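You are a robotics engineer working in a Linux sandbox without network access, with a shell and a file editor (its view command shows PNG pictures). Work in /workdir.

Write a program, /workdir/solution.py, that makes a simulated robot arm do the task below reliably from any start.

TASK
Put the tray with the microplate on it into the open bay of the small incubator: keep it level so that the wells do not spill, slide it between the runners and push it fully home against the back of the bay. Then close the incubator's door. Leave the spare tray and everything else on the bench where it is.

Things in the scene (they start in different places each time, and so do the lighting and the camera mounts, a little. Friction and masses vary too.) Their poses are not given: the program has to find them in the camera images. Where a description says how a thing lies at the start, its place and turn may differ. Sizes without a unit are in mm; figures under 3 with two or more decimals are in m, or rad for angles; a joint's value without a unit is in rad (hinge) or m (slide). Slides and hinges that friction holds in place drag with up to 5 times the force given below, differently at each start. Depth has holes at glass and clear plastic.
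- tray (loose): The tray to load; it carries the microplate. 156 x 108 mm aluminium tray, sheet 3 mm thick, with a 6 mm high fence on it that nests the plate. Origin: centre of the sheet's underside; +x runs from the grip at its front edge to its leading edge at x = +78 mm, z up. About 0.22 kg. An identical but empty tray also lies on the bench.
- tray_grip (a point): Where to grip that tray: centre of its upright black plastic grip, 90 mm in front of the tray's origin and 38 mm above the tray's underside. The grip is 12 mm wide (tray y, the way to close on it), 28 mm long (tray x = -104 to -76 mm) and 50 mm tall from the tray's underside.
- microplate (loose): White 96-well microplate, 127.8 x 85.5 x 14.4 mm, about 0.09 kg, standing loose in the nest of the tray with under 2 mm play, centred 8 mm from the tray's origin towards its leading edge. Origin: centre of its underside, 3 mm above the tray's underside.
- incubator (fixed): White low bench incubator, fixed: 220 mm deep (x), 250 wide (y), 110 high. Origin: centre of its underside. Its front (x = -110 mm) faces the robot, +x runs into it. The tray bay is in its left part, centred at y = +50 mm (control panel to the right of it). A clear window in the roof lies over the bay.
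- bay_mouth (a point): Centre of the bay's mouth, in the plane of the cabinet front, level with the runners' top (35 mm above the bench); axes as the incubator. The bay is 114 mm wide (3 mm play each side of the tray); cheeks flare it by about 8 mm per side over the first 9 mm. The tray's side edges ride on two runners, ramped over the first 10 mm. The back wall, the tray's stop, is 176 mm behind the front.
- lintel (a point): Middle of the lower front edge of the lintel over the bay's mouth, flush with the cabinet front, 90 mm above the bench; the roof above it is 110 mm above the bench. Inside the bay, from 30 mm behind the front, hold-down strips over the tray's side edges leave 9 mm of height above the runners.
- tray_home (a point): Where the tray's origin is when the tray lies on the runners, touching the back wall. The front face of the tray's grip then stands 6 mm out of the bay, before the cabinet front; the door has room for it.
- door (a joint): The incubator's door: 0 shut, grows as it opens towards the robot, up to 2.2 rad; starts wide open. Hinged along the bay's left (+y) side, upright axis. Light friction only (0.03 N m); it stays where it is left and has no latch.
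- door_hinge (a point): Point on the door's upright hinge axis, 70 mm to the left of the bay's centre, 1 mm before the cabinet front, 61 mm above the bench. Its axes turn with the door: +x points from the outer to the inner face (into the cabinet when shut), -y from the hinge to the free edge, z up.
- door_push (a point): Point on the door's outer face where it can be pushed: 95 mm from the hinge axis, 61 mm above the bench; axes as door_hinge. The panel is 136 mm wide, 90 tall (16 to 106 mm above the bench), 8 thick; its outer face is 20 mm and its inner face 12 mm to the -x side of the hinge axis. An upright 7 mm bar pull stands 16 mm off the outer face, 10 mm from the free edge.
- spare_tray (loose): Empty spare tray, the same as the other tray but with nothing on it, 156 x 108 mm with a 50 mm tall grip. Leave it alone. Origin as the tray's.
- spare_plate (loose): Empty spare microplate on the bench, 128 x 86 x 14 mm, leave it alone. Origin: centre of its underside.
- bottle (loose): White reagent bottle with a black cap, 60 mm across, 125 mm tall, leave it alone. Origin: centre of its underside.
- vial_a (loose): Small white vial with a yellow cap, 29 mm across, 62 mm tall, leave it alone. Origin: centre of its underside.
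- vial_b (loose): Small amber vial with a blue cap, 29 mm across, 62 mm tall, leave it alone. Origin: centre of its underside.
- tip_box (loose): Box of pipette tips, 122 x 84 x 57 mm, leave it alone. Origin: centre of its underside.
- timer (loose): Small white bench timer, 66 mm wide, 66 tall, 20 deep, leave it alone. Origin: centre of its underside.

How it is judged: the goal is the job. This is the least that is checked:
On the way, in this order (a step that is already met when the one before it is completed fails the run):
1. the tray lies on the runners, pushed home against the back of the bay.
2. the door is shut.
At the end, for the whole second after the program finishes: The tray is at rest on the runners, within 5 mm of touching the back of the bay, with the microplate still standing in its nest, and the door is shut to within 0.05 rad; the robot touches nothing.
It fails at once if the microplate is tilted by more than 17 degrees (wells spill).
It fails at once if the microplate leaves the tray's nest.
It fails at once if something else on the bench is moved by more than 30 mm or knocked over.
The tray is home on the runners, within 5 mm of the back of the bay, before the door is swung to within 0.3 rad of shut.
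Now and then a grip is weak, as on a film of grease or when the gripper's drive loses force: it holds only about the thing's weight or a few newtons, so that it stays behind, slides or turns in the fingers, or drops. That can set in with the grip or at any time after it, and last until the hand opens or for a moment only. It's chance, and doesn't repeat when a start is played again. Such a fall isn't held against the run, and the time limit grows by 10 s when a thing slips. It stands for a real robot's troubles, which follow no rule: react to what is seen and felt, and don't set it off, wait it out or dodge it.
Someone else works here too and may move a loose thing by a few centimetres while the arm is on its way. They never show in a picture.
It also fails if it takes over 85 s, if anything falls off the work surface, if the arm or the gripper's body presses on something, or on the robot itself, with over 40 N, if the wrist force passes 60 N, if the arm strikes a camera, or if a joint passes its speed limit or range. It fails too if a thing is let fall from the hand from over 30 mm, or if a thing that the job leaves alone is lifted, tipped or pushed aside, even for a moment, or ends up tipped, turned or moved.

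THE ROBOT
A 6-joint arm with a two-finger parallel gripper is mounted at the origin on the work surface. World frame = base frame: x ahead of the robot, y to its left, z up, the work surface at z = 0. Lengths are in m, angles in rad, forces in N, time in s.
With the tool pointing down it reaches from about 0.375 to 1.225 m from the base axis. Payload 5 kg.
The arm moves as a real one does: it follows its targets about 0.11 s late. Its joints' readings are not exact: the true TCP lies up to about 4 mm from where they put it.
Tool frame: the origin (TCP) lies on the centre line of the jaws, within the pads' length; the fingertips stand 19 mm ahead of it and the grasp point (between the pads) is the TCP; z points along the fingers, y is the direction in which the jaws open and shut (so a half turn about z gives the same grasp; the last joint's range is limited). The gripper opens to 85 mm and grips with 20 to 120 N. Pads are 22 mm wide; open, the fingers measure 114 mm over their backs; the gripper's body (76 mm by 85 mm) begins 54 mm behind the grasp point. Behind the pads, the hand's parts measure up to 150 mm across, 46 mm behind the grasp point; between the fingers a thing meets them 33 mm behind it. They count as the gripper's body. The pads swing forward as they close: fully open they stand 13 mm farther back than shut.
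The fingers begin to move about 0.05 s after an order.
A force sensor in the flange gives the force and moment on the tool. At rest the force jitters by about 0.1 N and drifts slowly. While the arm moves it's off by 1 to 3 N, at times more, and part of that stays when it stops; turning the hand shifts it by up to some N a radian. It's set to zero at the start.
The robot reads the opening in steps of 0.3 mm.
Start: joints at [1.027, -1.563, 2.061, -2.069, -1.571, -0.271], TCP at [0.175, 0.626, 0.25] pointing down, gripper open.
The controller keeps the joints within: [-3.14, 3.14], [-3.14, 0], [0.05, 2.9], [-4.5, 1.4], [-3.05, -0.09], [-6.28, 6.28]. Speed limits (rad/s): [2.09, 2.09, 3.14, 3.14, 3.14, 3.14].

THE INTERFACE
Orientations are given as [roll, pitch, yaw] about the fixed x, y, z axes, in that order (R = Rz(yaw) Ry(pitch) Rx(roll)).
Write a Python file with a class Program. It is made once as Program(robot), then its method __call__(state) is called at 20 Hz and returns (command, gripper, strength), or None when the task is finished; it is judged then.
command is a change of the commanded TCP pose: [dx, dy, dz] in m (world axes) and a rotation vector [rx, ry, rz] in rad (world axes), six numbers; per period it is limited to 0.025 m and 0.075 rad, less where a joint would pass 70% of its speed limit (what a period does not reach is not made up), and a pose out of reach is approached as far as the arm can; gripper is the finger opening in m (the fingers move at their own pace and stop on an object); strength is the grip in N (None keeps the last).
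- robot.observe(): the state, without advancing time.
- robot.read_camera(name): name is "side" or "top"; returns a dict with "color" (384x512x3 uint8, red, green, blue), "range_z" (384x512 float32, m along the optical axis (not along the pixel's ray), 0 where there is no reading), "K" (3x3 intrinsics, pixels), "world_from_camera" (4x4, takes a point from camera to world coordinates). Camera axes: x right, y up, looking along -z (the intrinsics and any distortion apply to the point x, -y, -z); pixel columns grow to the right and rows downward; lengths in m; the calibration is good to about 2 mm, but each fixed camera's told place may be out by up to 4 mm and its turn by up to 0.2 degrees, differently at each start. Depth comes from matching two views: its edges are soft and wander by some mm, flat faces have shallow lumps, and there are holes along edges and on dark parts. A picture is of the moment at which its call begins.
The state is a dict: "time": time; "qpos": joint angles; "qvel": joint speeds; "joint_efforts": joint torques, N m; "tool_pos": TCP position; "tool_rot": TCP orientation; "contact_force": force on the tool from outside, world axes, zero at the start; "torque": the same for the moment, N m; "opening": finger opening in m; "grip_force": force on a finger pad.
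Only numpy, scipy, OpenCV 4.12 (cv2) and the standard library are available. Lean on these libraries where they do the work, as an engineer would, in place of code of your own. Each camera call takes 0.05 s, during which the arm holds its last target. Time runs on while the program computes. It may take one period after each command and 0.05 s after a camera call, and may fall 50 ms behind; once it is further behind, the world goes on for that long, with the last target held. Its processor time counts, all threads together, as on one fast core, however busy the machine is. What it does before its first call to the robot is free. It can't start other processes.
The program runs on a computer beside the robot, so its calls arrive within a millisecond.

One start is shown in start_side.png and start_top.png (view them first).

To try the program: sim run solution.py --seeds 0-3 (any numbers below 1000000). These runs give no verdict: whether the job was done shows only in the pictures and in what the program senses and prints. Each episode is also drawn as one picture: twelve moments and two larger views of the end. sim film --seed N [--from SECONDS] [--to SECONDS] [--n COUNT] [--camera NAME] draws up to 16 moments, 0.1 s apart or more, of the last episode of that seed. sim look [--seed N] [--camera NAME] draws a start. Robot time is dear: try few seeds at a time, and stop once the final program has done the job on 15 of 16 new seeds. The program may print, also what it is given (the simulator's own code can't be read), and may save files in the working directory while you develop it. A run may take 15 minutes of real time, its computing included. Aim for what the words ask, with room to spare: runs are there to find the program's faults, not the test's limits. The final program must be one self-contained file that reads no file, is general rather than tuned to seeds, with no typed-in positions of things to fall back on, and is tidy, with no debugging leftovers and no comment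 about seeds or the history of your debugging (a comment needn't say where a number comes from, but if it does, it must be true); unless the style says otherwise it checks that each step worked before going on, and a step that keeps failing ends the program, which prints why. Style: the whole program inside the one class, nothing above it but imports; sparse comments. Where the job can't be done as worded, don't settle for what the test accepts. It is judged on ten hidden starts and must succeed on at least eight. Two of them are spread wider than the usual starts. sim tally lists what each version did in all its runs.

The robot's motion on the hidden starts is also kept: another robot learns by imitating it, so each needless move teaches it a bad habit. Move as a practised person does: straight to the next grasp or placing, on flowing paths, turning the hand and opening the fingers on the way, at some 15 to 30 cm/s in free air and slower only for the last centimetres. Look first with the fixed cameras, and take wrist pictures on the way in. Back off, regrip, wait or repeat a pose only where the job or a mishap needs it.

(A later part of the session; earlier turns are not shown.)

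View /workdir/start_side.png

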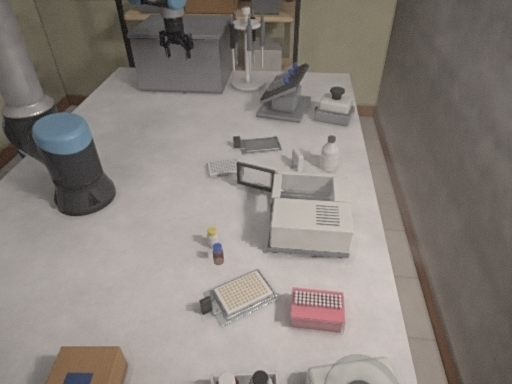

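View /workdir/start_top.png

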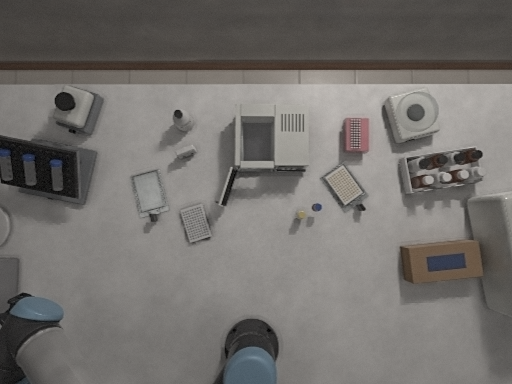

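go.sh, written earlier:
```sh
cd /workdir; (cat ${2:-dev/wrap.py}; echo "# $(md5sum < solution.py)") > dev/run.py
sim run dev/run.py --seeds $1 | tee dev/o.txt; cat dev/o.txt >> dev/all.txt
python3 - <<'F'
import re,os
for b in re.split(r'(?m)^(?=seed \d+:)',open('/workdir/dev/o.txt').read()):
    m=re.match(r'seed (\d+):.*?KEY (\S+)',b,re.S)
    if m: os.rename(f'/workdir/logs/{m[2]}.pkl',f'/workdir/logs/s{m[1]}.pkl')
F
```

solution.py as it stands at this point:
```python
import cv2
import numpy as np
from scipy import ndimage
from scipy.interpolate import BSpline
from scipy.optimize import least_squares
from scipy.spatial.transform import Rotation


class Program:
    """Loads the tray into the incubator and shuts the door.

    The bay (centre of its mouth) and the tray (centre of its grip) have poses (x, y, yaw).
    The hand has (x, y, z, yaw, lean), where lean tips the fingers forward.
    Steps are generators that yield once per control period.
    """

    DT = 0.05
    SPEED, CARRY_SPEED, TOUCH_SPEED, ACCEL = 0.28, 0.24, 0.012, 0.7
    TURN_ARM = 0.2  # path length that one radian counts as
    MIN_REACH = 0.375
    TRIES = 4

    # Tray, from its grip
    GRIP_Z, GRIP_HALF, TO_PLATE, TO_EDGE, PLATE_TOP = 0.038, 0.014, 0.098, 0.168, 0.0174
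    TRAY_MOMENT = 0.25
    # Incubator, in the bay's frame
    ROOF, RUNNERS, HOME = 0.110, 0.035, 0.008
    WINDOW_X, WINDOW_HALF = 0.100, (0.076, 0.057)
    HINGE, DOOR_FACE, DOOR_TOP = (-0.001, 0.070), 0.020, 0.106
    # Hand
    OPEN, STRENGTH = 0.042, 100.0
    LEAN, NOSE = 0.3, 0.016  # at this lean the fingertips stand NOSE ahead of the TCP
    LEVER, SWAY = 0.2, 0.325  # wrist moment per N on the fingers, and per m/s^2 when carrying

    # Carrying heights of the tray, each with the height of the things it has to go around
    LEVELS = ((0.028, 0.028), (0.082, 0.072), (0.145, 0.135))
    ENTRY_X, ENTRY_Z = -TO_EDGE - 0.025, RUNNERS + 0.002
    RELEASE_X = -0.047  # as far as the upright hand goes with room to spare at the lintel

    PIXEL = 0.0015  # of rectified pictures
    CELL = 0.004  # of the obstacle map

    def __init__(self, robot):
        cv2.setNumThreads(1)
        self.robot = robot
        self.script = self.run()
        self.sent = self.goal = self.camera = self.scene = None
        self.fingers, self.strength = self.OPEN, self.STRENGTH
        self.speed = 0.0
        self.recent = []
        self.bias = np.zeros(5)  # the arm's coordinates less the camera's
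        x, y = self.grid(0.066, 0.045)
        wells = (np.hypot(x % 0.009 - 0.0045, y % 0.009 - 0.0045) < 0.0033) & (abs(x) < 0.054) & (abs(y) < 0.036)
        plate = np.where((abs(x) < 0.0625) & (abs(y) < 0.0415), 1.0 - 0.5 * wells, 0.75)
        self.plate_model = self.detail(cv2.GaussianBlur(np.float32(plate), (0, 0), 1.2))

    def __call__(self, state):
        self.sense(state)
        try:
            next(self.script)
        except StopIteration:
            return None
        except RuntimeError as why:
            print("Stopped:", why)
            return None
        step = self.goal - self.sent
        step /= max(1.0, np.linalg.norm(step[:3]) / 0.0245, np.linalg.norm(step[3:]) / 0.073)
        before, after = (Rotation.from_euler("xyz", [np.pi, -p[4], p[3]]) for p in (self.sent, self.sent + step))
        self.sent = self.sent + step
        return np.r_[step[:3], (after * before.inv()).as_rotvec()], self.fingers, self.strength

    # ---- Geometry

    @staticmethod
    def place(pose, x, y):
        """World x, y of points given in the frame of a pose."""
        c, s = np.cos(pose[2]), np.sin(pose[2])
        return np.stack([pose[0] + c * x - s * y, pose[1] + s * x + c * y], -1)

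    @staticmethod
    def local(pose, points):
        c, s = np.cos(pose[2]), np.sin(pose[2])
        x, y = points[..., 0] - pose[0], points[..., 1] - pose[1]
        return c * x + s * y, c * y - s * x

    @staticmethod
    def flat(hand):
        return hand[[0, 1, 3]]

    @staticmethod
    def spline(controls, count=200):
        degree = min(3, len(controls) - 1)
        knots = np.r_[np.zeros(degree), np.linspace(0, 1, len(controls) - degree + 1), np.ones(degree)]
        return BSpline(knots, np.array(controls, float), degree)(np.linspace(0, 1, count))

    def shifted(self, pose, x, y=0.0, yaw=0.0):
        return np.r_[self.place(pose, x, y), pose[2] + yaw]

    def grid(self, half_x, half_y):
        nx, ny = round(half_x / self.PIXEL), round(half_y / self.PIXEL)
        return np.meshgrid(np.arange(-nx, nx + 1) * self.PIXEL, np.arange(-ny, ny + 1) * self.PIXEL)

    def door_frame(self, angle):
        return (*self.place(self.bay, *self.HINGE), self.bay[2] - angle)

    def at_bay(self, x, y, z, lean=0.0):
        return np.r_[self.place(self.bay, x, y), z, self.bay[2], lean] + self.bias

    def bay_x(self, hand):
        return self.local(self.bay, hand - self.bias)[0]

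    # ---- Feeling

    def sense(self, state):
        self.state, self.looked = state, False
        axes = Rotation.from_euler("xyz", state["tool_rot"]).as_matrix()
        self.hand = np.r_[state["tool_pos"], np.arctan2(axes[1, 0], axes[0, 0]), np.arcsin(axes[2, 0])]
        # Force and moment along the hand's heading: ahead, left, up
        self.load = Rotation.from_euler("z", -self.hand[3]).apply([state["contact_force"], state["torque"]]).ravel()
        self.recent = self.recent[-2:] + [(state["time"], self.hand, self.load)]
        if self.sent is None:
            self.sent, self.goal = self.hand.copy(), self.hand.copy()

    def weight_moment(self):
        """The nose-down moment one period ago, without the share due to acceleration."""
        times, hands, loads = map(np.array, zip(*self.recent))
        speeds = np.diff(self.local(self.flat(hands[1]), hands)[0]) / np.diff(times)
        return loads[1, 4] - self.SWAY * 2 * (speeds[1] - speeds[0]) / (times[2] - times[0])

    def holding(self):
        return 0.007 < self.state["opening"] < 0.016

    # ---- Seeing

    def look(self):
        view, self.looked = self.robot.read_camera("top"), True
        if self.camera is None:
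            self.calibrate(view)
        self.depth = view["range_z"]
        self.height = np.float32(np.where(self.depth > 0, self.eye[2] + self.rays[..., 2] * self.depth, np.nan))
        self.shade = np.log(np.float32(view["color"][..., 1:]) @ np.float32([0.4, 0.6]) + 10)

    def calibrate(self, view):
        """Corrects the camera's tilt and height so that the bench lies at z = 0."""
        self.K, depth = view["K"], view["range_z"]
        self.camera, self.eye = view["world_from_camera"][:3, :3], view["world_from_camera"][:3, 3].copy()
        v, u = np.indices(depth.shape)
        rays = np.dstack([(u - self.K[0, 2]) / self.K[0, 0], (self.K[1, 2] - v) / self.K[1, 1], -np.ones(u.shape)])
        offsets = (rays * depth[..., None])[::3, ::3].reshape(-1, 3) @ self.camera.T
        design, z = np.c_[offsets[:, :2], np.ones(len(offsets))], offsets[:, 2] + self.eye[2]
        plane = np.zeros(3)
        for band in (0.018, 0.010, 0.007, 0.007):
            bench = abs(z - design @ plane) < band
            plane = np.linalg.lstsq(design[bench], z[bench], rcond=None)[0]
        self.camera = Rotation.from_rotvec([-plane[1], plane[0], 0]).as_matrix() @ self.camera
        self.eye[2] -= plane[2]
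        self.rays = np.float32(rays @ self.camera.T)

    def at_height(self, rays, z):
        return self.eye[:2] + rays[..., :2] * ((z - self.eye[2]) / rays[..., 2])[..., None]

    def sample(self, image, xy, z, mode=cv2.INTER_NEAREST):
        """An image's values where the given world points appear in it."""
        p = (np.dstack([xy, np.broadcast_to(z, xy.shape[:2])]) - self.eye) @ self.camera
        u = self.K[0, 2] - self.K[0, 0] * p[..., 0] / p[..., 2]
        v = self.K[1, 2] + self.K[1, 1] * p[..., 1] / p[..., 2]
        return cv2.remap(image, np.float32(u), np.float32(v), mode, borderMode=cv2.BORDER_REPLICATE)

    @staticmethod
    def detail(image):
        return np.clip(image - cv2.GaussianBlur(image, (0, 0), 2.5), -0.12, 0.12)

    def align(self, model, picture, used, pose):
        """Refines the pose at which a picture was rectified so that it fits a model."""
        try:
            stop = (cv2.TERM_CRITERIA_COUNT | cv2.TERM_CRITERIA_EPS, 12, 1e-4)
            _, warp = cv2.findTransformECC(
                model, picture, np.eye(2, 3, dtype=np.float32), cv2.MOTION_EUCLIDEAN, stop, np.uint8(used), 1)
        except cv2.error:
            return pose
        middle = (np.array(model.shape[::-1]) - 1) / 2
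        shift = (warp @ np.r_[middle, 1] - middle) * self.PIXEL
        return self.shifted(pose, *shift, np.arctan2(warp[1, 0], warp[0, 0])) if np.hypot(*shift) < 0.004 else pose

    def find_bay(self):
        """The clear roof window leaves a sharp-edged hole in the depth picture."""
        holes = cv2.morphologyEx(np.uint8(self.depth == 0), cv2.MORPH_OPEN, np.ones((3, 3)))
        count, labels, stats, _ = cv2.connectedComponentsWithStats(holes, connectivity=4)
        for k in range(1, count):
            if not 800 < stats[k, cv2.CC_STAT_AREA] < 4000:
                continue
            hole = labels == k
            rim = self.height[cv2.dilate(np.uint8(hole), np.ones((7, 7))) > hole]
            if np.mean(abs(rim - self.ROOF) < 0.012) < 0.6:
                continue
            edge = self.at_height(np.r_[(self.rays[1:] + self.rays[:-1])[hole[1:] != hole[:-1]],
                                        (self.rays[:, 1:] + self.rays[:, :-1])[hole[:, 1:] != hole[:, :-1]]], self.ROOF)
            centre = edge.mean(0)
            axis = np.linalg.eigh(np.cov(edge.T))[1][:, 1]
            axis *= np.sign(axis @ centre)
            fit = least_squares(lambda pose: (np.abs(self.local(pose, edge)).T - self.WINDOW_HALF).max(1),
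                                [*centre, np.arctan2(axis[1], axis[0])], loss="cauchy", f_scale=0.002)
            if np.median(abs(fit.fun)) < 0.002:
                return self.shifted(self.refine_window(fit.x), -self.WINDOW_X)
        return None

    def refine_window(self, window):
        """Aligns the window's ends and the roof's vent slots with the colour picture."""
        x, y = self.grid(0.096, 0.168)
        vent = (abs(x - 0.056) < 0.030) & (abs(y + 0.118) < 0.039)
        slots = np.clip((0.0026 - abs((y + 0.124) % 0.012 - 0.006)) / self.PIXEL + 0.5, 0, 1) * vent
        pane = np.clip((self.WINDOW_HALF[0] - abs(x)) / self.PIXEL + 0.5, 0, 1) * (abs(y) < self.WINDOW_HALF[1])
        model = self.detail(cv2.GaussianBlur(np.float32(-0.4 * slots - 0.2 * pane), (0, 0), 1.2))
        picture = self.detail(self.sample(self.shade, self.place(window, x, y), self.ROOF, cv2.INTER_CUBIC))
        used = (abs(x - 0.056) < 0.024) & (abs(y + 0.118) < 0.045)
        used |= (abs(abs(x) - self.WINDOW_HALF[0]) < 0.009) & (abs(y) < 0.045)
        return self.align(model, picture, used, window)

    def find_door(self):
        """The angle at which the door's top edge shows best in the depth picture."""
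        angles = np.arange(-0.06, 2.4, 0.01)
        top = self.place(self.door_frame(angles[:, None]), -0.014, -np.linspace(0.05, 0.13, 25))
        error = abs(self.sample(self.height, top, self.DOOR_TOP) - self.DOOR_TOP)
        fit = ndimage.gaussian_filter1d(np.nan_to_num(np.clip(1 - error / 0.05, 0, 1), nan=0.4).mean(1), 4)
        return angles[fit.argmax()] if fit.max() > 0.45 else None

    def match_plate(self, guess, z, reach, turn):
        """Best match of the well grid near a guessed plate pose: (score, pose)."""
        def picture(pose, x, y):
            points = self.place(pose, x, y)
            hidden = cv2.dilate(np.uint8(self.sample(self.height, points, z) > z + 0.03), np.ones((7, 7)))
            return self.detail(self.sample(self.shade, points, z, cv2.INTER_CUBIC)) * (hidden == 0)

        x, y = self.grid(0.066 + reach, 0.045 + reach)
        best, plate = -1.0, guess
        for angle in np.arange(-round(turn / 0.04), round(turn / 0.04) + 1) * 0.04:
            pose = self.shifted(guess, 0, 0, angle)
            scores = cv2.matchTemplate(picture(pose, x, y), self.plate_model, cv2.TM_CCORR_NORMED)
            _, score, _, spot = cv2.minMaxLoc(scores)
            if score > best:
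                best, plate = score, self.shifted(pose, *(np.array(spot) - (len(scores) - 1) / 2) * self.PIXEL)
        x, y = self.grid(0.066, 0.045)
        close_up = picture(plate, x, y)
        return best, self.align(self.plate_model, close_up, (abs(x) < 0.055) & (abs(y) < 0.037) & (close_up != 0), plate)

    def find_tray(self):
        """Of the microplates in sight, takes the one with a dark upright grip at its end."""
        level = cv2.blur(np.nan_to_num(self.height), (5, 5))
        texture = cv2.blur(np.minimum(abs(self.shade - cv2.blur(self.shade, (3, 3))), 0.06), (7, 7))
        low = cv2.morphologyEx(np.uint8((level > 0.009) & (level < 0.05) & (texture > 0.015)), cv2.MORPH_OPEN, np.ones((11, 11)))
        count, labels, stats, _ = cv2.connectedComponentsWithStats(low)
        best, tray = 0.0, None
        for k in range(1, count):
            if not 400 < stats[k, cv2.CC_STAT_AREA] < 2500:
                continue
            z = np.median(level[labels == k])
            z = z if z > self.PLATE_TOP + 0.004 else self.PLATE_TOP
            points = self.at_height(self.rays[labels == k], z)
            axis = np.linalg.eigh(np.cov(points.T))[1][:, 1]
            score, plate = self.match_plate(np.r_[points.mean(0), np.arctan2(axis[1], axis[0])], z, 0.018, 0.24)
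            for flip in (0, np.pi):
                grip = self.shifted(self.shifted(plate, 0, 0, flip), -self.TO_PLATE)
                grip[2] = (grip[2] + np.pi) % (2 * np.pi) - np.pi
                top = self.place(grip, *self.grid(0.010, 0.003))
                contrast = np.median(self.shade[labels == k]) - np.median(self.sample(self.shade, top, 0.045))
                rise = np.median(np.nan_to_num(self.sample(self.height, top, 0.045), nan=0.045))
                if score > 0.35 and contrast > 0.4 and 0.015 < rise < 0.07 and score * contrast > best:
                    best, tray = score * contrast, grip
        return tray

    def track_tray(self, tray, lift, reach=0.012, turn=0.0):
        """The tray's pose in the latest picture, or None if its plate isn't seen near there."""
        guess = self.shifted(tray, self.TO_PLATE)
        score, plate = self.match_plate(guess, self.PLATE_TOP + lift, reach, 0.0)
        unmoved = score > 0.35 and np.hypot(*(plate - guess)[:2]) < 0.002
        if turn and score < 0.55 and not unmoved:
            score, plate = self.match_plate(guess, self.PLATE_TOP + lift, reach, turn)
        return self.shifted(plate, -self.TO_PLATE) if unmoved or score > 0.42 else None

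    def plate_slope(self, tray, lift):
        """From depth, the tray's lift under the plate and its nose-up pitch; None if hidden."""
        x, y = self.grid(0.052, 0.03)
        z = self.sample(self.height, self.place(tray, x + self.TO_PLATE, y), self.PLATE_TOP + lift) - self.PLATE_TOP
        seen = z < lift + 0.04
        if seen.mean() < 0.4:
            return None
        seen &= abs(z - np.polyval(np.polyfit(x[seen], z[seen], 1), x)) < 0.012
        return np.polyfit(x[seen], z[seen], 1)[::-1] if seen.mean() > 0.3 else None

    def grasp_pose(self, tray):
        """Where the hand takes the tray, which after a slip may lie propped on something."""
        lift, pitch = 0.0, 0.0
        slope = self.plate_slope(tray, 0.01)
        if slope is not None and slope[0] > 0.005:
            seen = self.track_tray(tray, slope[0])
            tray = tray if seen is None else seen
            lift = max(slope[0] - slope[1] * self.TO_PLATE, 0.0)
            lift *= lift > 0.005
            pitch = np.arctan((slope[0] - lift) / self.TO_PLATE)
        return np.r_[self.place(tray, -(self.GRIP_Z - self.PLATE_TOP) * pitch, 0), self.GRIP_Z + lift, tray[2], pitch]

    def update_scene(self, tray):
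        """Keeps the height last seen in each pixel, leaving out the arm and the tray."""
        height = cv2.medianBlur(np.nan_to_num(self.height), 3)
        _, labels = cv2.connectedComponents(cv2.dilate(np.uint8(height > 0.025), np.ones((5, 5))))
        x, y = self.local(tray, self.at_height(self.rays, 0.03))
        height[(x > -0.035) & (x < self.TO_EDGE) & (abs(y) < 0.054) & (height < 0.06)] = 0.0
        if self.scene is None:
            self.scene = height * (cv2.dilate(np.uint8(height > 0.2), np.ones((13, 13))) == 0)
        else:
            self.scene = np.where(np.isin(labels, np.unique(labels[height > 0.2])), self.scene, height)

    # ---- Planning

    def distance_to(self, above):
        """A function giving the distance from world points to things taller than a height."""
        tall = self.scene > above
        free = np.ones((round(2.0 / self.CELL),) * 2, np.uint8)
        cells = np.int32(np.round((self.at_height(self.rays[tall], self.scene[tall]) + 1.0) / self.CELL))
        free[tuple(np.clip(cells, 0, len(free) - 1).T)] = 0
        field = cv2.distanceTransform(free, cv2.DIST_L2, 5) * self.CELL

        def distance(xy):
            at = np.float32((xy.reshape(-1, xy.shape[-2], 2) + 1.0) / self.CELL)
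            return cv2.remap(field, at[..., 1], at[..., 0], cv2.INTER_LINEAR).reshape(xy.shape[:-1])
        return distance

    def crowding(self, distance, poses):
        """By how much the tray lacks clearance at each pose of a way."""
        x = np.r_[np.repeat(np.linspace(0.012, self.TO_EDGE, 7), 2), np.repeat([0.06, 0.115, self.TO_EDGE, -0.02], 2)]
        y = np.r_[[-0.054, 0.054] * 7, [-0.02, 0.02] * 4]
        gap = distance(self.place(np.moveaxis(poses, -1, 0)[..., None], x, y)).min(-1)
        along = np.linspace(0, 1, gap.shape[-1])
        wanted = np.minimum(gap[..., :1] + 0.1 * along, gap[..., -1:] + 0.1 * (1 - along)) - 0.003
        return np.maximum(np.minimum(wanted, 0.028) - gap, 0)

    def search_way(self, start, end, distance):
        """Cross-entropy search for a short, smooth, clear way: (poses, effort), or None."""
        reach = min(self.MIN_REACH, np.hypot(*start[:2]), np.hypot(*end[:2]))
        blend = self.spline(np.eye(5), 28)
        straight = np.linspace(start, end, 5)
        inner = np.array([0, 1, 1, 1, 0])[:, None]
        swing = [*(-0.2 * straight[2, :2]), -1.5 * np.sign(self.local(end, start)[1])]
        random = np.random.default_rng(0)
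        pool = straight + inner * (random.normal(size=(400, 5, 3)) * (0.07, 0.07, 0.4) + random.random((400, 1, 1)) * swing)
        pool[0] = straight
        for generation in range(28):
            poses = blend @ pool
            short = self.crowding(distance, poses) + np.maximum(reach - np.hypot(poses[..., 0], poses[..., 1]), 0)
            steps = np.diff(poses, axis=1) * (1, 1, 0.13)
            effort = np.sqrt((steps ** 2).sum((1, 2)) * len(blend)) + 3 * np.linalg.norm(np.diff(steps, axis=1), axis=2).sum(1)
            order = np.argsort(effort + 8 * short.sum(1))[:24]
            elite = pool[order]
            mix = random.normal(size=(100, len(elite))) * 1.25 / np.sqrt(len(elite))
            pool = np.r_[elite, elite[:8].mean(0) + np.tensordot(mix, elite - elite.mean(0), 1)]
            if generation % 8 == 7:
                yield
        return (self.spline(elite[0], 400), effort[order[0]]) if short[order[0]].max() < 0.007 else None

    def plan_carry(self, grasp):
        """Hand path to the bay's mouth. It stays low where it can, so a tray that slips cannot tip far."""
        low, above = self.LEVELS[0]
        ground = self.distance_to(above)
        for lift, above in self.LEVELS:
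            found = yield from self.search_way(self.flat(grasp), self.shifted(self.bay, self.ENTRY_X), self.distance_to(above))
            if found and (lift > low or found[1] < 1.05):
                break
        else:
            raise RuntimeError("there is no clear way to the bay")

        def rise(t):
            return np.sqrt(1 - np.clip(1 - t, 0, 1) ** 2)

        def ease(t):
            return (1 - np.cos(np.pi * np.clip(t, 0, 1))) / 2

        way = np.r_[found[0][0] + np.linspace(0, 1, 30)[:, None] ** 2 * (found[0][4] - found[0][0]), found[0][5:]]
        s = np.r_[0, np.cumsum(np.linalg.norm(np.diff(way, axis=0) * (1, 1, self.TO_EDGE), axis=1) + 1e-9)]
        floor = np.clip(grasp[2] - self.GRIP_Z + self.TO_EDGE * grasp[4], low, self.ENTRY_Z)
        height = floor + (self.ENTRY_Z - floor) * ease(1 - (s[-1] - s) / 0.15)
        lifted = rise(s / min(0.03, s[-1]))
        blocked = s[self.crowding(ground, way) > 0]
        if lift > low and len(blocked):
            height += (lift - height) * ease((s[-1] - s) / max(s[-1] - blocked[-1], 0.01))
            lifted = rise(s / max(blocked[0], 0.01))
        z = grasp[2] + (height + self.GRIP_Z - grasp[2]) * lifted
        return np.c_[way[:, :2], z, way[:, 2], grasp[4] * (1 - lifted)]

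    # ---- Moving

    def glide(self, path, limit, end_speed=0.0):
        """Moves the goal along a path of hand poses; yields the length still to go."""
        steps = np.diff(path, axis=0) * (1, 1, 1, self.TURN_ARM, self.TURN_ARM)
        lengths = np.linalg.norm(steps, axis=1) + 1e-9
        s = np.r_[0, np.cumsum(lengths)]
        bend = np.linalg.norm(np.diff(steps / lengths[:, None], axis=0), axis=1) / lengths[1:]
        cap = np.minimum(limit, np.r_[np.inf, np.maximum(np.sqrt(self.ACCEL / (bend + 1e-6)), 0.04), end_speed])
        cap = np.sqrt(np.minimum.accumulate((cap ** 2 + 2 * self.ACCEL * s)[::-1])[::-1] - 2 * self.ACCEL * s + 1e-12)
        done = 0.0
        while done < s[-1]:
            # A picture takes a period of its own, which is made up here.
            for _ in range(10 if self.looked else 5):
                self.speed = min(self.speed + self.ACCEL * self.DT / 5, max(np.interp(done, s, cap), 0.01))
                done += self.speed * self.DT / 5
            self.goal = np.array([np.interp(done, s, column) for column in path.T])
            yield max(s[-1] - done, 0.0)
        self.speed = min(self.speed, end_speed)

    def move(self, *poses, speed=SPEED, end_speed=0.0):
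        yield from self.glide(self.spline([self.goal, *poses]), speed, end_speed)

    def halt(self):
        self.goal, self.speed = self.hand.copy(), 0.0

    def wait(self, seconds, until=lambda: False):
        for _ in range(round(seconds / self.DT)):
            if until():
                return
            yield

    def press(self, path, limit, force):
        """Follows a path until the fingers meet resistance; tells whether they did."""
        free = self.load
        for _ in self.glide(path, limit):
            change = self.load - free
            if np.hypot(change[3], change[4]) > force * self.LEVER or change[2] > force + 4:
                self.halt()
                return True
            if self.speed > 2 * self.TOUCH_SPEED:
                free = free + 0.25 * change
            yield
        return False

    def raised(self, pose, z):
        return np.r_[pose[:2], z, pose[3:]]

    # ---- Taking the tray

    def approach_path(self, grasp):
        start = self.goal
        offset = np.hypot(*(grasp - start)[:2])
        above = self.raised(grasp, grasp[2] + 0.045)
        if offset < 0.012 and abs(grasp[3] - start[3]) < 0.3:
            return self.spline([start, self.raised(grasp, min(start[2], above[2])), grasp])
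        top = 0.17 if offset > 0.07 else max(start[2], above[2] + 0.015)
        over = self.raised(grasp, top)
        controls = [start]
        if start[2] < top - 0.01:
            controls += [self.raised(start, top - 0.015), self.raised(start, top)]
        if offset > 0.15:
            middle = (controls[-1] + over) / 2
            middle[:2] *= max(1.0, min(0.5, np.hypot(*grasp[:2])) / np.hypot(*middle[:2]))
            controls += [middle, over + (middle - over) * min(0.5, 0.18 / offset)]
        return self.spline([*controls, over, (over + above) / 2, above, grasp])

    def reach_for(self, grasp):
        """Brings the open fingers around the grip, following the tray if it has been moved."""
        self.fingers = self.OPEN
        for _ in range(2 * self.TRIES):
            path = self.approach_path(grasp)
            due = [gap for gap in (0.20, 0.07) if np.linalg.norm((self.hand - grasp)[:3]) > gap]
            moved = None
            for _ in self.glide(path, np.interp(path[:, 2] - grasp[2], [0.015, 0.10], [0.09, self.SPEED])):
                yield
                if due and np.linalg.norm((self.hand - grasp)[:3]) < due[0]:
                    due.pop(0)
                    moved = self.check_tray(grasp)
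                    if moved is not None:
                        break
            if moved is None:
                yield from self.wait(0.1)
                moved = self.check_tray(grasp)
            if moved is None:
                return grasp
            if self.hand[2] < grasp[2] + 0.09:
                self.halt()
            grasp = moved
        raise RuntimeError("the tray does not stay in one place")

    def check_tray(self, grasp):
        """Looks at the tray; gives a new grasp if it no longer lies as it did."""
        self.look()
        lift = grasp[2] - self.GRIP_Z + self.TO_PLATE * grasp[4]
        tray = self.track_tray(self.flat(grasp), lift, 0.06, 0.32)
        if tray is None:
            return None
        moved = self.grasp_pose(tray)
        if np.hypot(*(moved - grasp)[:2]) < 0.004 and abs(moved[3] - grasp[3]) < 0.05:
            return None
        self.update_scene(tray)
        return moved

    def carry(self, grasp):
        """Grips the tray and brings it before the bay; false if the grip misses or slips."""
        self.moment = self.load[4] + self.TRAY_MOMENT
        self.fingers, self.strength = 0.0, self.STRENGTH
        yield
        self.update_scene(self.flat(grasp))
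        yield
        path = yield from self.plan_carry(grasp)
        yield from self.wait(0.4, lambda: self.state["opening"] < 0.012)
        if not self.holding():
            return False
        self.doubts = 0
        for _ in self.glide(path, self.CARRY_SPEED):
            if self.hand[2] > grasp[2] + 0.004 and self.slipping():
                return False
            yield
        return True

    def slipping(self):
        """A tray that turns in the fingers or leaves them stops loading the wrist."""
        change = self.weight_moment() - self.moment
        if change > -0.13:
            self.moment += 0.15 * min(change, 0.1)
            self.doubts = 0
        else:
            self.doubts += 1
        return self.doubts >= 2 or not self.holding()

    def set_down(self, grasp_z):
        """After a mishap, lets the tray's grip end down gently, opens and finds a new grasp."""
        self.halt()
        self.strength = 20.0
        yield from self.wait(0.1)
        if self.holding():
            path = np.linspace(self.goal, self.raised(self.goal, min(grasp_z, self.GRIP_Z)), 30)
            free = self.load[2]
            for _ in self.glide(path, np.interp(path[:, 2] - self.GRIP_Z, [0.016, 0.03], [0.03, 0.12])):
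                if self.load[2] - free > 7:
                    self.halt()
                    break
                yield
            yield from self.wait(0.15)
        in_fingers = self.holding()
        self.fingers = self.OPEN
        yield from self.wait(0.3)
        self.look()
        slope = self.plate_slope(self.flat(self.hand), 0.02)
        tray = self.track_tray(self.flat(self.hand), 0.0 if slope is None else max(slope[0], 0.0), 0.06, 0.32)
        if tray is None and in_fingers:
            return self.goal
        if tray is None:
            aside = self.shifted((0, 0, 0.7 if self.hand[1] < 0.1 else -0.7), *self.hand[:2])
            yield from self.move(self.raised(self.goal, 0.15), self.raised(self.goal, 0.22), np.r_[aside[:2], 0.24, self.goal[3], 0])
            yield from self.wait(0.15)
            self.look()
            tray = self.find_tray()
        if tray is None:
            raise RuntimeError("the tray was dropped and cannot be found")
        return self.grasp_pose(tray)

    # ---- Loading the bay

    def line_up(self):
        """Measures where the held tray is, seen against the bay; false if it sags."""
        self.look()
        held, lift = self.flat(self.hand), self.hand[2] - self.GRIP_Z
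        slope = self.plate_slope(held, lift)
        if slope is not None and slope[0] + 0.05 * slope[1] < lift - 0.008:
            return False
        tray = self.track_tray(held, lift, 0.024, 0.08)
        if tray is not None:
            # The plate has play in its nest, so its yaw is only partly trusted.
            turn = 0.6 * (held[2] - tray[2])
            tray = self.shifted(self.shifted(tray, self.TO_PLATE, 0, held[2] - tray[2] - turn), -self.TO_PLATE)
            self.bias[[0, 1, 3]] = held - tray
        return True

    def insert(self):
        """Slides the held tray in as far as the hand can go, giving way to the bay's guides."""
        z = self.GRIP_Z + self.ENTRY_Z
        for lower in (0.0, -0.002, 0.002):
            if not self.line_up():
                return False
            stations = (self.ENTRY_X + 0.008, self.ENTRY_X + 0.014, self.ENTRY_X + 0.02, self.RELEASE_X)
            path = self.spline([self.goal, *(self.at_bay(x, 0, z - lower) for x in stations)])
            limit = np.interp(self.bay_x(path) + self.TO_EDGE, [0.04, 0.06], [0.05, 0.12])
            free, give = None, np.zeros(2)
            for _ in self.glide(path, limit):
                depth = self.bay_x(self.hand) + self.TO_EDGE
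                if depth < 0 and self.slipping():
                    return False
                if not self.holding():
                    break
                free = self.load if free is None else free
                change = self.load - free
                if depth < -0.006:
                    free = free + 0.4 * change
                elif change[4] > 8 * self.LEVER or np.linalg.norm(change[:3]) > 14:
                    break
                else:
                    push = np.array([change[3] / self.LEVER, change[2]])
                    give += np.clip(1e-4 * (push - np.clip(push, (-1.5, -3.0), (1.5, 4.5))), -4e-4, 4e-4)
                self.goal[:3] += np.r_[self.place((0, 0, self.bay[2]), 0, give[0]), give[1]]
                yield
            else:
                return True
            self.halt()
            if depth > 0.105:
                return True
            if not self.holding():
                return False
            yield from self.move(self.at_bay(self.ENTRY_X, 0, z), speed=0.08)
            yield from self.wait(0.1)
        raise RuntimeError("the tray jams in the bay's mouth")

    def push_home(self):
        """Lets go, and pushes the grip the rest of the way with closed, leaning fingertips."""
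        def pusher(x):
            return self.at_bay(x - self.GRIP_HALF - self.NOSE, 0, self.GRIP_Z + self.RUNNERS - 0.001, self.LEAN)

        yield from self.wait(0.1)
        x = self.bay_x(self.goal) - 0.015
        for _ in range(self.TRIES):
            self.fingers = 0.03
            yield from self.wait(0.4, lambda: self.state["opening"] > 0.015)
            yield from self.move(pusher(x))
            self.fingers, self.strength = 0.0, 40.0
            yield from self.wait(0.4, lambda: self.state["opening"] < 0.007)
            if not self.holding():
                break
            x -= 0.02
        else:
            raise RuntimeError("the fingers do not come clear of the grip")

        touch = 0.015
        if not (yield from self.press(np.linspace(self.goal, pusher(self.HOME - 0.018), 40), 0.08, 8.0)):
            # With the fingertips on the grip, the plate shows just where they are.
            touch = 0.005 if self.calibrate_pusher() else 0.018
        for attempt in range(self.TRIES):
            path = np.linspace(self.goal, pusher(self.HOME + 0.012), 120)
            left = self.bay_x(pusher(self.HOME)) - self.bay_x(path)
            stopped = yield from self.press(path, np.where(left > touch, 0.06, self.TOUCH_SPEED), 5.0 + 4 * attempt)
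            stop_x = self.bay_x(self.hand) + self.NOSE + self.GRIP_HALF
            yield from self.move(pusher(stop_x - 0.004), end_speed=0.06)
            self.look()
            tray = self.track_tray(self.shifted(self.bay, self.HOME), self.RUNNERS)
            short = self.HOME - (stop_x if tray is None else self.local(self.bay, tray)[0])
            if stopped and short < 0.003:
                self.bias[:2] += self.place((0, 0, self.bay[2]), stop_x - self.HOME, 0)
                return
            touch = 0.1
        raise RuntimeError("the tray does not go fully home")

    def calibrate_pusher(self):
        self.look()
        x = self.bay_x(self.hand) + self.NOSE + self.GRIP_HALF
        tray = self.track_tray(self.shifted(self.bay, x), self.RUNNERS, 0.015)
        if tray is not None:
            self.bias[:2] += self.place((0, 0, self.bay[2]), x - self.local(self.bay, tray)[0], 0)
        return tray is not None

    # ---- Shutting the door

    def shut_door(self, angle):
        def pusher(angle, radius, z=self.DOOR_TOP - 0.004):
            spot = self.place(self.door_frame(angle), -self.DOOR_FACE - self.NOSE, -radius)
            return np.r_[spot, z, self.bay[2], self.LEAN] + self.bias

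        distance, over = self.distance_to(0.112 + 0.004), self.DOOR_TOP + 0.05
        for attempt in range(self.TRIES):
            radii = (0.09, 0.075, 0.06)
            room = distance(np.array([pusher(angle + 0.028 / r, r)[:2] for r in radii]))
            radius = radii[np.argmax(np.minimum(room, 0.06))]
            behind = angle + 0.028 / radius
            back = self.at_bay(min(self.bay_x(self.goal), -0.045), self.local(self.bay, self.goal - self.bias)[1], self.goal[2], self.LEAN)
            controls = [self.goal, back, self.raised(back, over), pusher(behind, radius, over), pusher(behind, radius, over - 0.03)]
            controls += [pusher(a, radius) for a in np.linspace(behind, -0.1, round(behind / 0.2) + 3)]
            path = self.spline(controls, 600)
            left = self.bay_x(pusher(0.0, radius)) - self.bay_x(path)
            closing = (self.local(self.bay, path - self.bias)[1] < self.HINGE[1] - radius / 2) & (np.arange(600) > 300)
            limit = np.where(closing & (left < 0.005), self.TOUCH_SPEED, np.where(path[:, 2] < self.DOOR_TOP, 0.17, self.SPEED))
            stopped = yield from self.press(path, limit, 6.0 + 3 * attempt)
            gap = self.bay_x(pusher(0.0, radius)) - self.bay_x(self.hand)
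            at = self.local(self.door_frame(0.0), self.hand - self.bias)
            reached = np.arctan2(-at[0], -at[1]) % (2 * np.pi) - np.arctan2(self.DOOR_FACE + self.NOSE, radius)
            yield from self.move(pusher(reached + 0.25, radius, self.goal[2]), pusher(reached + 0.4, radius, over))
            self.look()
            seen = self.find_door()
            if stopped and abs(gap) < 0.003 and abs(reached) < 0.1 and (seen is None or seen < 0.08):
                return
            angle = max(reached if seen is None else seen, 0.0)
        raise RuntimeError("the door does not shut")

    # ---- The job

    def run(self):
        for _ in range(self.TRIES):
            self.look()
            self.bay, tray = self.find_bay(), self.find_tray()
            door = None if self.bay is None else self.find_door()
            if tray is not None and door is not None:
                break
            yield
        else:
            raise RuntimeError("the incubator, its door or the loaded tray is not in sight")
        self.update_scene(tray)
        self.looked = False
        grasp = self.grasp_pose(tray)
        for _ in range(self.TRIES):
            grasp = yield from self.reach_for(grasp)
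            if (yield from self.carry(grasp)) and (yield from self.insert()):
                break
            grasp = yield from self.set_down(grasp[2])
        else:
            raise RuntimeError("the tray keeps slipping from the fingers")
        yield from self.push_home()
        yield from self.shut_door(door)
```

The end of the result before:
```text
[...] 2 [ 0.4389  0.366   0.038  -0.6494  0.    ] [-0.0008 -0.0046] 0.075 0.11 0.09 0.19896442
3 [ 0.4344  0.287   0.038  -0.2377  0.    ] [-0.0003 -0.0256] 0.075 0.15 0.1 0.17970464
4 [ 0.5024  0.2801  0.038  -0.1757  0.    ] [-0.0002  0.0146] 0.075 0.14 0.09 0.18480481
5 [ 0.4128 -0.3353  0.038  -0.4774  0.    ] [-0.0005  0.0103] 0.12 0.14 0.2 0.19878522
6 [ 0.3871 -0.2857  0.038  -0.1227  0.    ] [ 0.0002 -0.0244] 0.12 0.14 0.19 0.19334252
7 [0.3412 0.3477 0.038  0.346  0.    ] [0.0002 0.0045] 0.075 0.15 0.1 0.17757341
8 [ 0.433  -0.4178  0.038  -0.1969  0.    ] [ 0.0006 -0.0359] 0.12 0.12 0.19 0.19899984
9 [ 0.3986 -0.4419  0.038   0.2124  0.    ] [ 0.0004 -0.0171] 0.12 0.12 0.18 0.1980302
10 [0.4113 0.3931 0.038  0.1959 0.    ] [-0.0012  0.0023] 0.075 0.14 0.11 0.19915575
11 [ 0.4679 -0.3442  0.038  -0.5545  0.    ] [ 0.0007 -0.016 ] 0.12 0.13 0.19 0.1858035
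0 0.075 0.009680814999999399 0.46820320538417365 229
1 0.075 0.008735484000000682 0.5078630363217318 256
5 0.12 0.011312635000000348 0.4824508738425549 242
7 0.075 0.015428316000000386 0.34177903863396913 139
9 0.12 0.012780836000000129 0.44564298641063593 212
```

```bash
cd /workdir; python3 - <<'E'
s=open('solution.py').read()
s=s.replace('''    def distance_to(self, above):
        """A function giving the distance from world points to things taller than a height."""
        tall = self.scene > above
''','''    def points_above(self, height):
        tall = self.scene > height
        return self.at_height(self.rays[tall], self.scene[tall])

    def distance_to(self, points):
        """A function giving the distance from world points to the nearest of these."""
''')
s=s.replace("(self.at_height(self.rays[tall], self.scene[tall]) + 1.0)","(points + 1.0)")
s=s.replace('''        low, above = self.LEVELS[0]
        ground = self.distance_to(above)
        for lift, above in self.LEVELS:
            found = yield from self.search_way(self.flat(grasp), self.shifted(self.bay, self.ENTRY_X), self.distance_to(above))
''','''        low, ground = self.LEVELS[0][0], None
        for lift, above in self.LEVELS:
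            distance = self.distance_to(self.points_above(above))
            ground = ground or distance
            found = yield from self.search_way(self.flat(grasp), self.shifted(self.bay, self.ENTRY_X), distance)
''')
s=s.replace('''        distance, over = self.distance_to(0.112 + 0.004), self.DOOR_TOP + 0.05
''','''        tall = self.points_above(0.085)
        beyond = (self.local(self.door_frame(angle), tall)[0] < -0.05) & (self.local(self.bay, tall)[1] > 0.09)
        distance, over = self.distance_to(tall[beyond]), self.DOOR_TOP + 0.05
''')
open('solution.py','w').write(s)
E
bash dev/go.sh 2,6,7,11
```

```text
seed 2: ran (16.35 s)
  peaks (forces smoothed over 0.04 s; joint_speed as a share of its limit): {'wrist_N': 18.51, 'joint_speed': 0.38}
  printed:
    0.00   door 1.98
    0.00   slope 10.0 [-0.8 -0.3]
    0.00 phase reach_for [ 0.4389  0.366   0.038  -0.6494  0.    ]
    1.70   track check_tray 0.7 [-0.1 -0.1  0. ]
    2.65   track check_tray 0.7 [-0.1 -0.1  0. ]
    3.25   track check_tray 0.79 [-0.   0.1 -0. ]
    3.25 phase carry [ 0.4389  0.366   0.038  -0.6494  0.    ]
    3.55   way 0.5036
    5.95 phase insert
    5.95   slope 36.9 [37.3 -2.4]
    5.95   track line_up 0.56 [-1.7 -3.  -0. ]
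    8.25 phase push_home
    10.15   press False x -42.4266
    10.15   track calibrate_pusher 0.61 [ 2.7 -0.1 -0.4]
    10.85   press True x -22.812
    11.00   track push_home 0.64 [-1.4 -0.4 -0.7]
    11.00 phase shut_door 1.98
    14.35   press True x -36.499
    15.00   door -0.02
    KEY 0.42957
seed 6: ran (19.97 s, 0.07 s of it while the program computed)
  peaks (forces smoothed over 0.04 s; joint_speed as a share of its limit): {'wrist_N': 26.34, 'joint_speed': 0.37}
  printed:
    0.00   door 1.95
    0.00   slope 10.0 [ 0.2 -1.4]
    0.00 phase reach_for [ 0.3871 -0.2857  0.038  -0.1227  0.    ]
    3.52   track check_tray 0.75 [-0. -0. -0.]
    4.38   track check_tray 0.75 [-0.1 -0.1 -0. ]
    4.97   track check_tray 0.74 [-0.2 -0.1  0. ]
    4.97 phase carry [ 0.3871 -0.2857  0.038  -0.1227  0.    ]
    5.28   way None
    5.42   way 0.294
    5.67 FAILED carry [ 0.3869 -0.2852  0.0471 -0.1226 -0.0007] 0.0114 43.7981
    5.67 phase set_down 0.038
    6.58   slope 20.0 [1.1 0.6]
    6.58   track set_down 0.69 [ 0.8 -1.1  0.4]
    6.58   slope 10.0 [1.  0.6]
    6.58 phase reach_for [ 0.3876 -0.2864  0.038  -0.1154  0.    ]
    6.78   track check_tray 0.74 [ 0.1 -0.3  0. ]
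    6.78 phase carry [ 0.3876 -0.2864  0.038  -0.1154  0.    ]
    7.08   way None
    7.22   way 0.2945
    9.38 phase insert
    9.38   slope 37.2 [36.6 -1.5]
    9.38   track line_up 0.68 [ 1.  -0.1  0.1]
    11.57 phase push_home
    13.47   press False x -42.4344
    13.47   track calibrate_pusher 0.66 [-3.4 -0.4 -0.6]
    14.47   press True x -20.4454
    14.62   track push_home 0.65 [ 0.9 -0.6 -0.4]
    14.62 phase shut_door 1.95
    17.98   press True x -37.1057
    18.62   door -0.06
    KEY 0.45686
seed 7: ran (16.0 s)
  peaks (forces smoothed over 0.04 s; joint_speed as a share of its limit): {'wrist_N': 26.52, 'joint_speed': 0.39}
  printed:
    0.00   door 1.94
    0.00   slope 10.0 [0.2 0.3]
    0.00 phase reach_for [0.3412 0.3477 0.038  0.346  0.    ]
    1.25   track check_tray 0.75 [0. 0. 0.]
    2.05   track check_tray 0.74 [-0.   0.2 -0.1]
    2.70   track check_tray 0.73 [-0.   0.2 -0.1]
    2.70 phase carry [0.3412 0.3477 0.038  0.346  0.    ]
    3.00   way 0.4788
    5.50 phase insert
    5.50   slope 36.9 [37.   0.3]
    5.50   track line_up 0.64 [ 0.5 -3.5 -0.4]
    7.75 phase push_home
    9.65   press False x -42.4141
    9.65   track calibrate_pusher 0.64 [-7.4 -0.3  0.4]
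    10.40   press True x -24.3027
    10.55   track push_home 0.67 [-3.   0.1  0.4]
    10.55 phase shut_door 1.94
    14.00   press True x -35.9767
    14.65   door -0.01
    KEY 0.41719
seed 11: ran (21.4 s)
  peaks (forces smoothed over 0.04 s; joint_speed as a share of its limit): {'wrist_N': 17.69, 'joint_speed': 0.38}
  printed:
    0.00   door 2.01
    0.00   slope 10.0 [ 0.7 -0.9]
    0.00 phase reach_for [ 0.4679 -0.3442  0.038  -0.5545  0.    ]
    3.80   track check_tray 0.53 [ 0.2  0.4 -0.2]
    4.65   track check_tray 0.58 [ 0.1  0.3 -0.1]
    5.25   track check_tray 0.58 [ 0.1  0.2 -0.1]
    5.25 phase carry [ 0.4679 -0.3442  0.038  -0.5545  0.    ]
    5.55   way None
    5.70   way 0.4678
    6.35 FAILED carry [ 0.4457 -0.3027  0.1093 -0.5228 -0.0002] 0.0103 100.8783
    6.35 phase set_down 0.038
    7.50   slope 20.0 [-0.7 -2.7]
    7.50   track set_down 0.56 [-4.4 -3.7  0.2]
    7.50   slope 10.0 [-0.4 -1.5]
    7.50 phase reach_for [ 0.44   -0.3036  0.038  -0.5189  0.    ]
    8.00   track check_tray 0.61 [-0.   0.2 -0. ]
    8.00 phase carry [ 0.44   -0.3036  0.038  -0.5189  0.    ]
    8.30   way None
    8.45   way 0.4132
    10.95 phase insert
    10.95   slope 37.6 [38.8 -0.4]
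    10.95   track line_up 0.67 [-0.9 -3.2  0. ]
    13.20 phase push_home
    15.10   press False x -42.4083
    15.10   track calibrate_pusher 0.56 [ 0.7 -1.4  0.3]
    15.95   press True x -21.4384
    16.10   track push_home 0.64 [ 0.6 -1.3 -0.1]
    16.10 phase shut_door 2.01
    19.40   press True x -37.2089
    20.05   door 0.01
    KEY 0.42691
seed 2 drawn, picture: /workdir/pics/film_21_2.png
seed 6 drawn, picture: /workdir/pics/film_21_6.png
seed 7 drawn, picture: /workdir/pics/film_21_7.png
seed 11 drawn, picture: /workdir/pics/film_21_11.png
4 run
```

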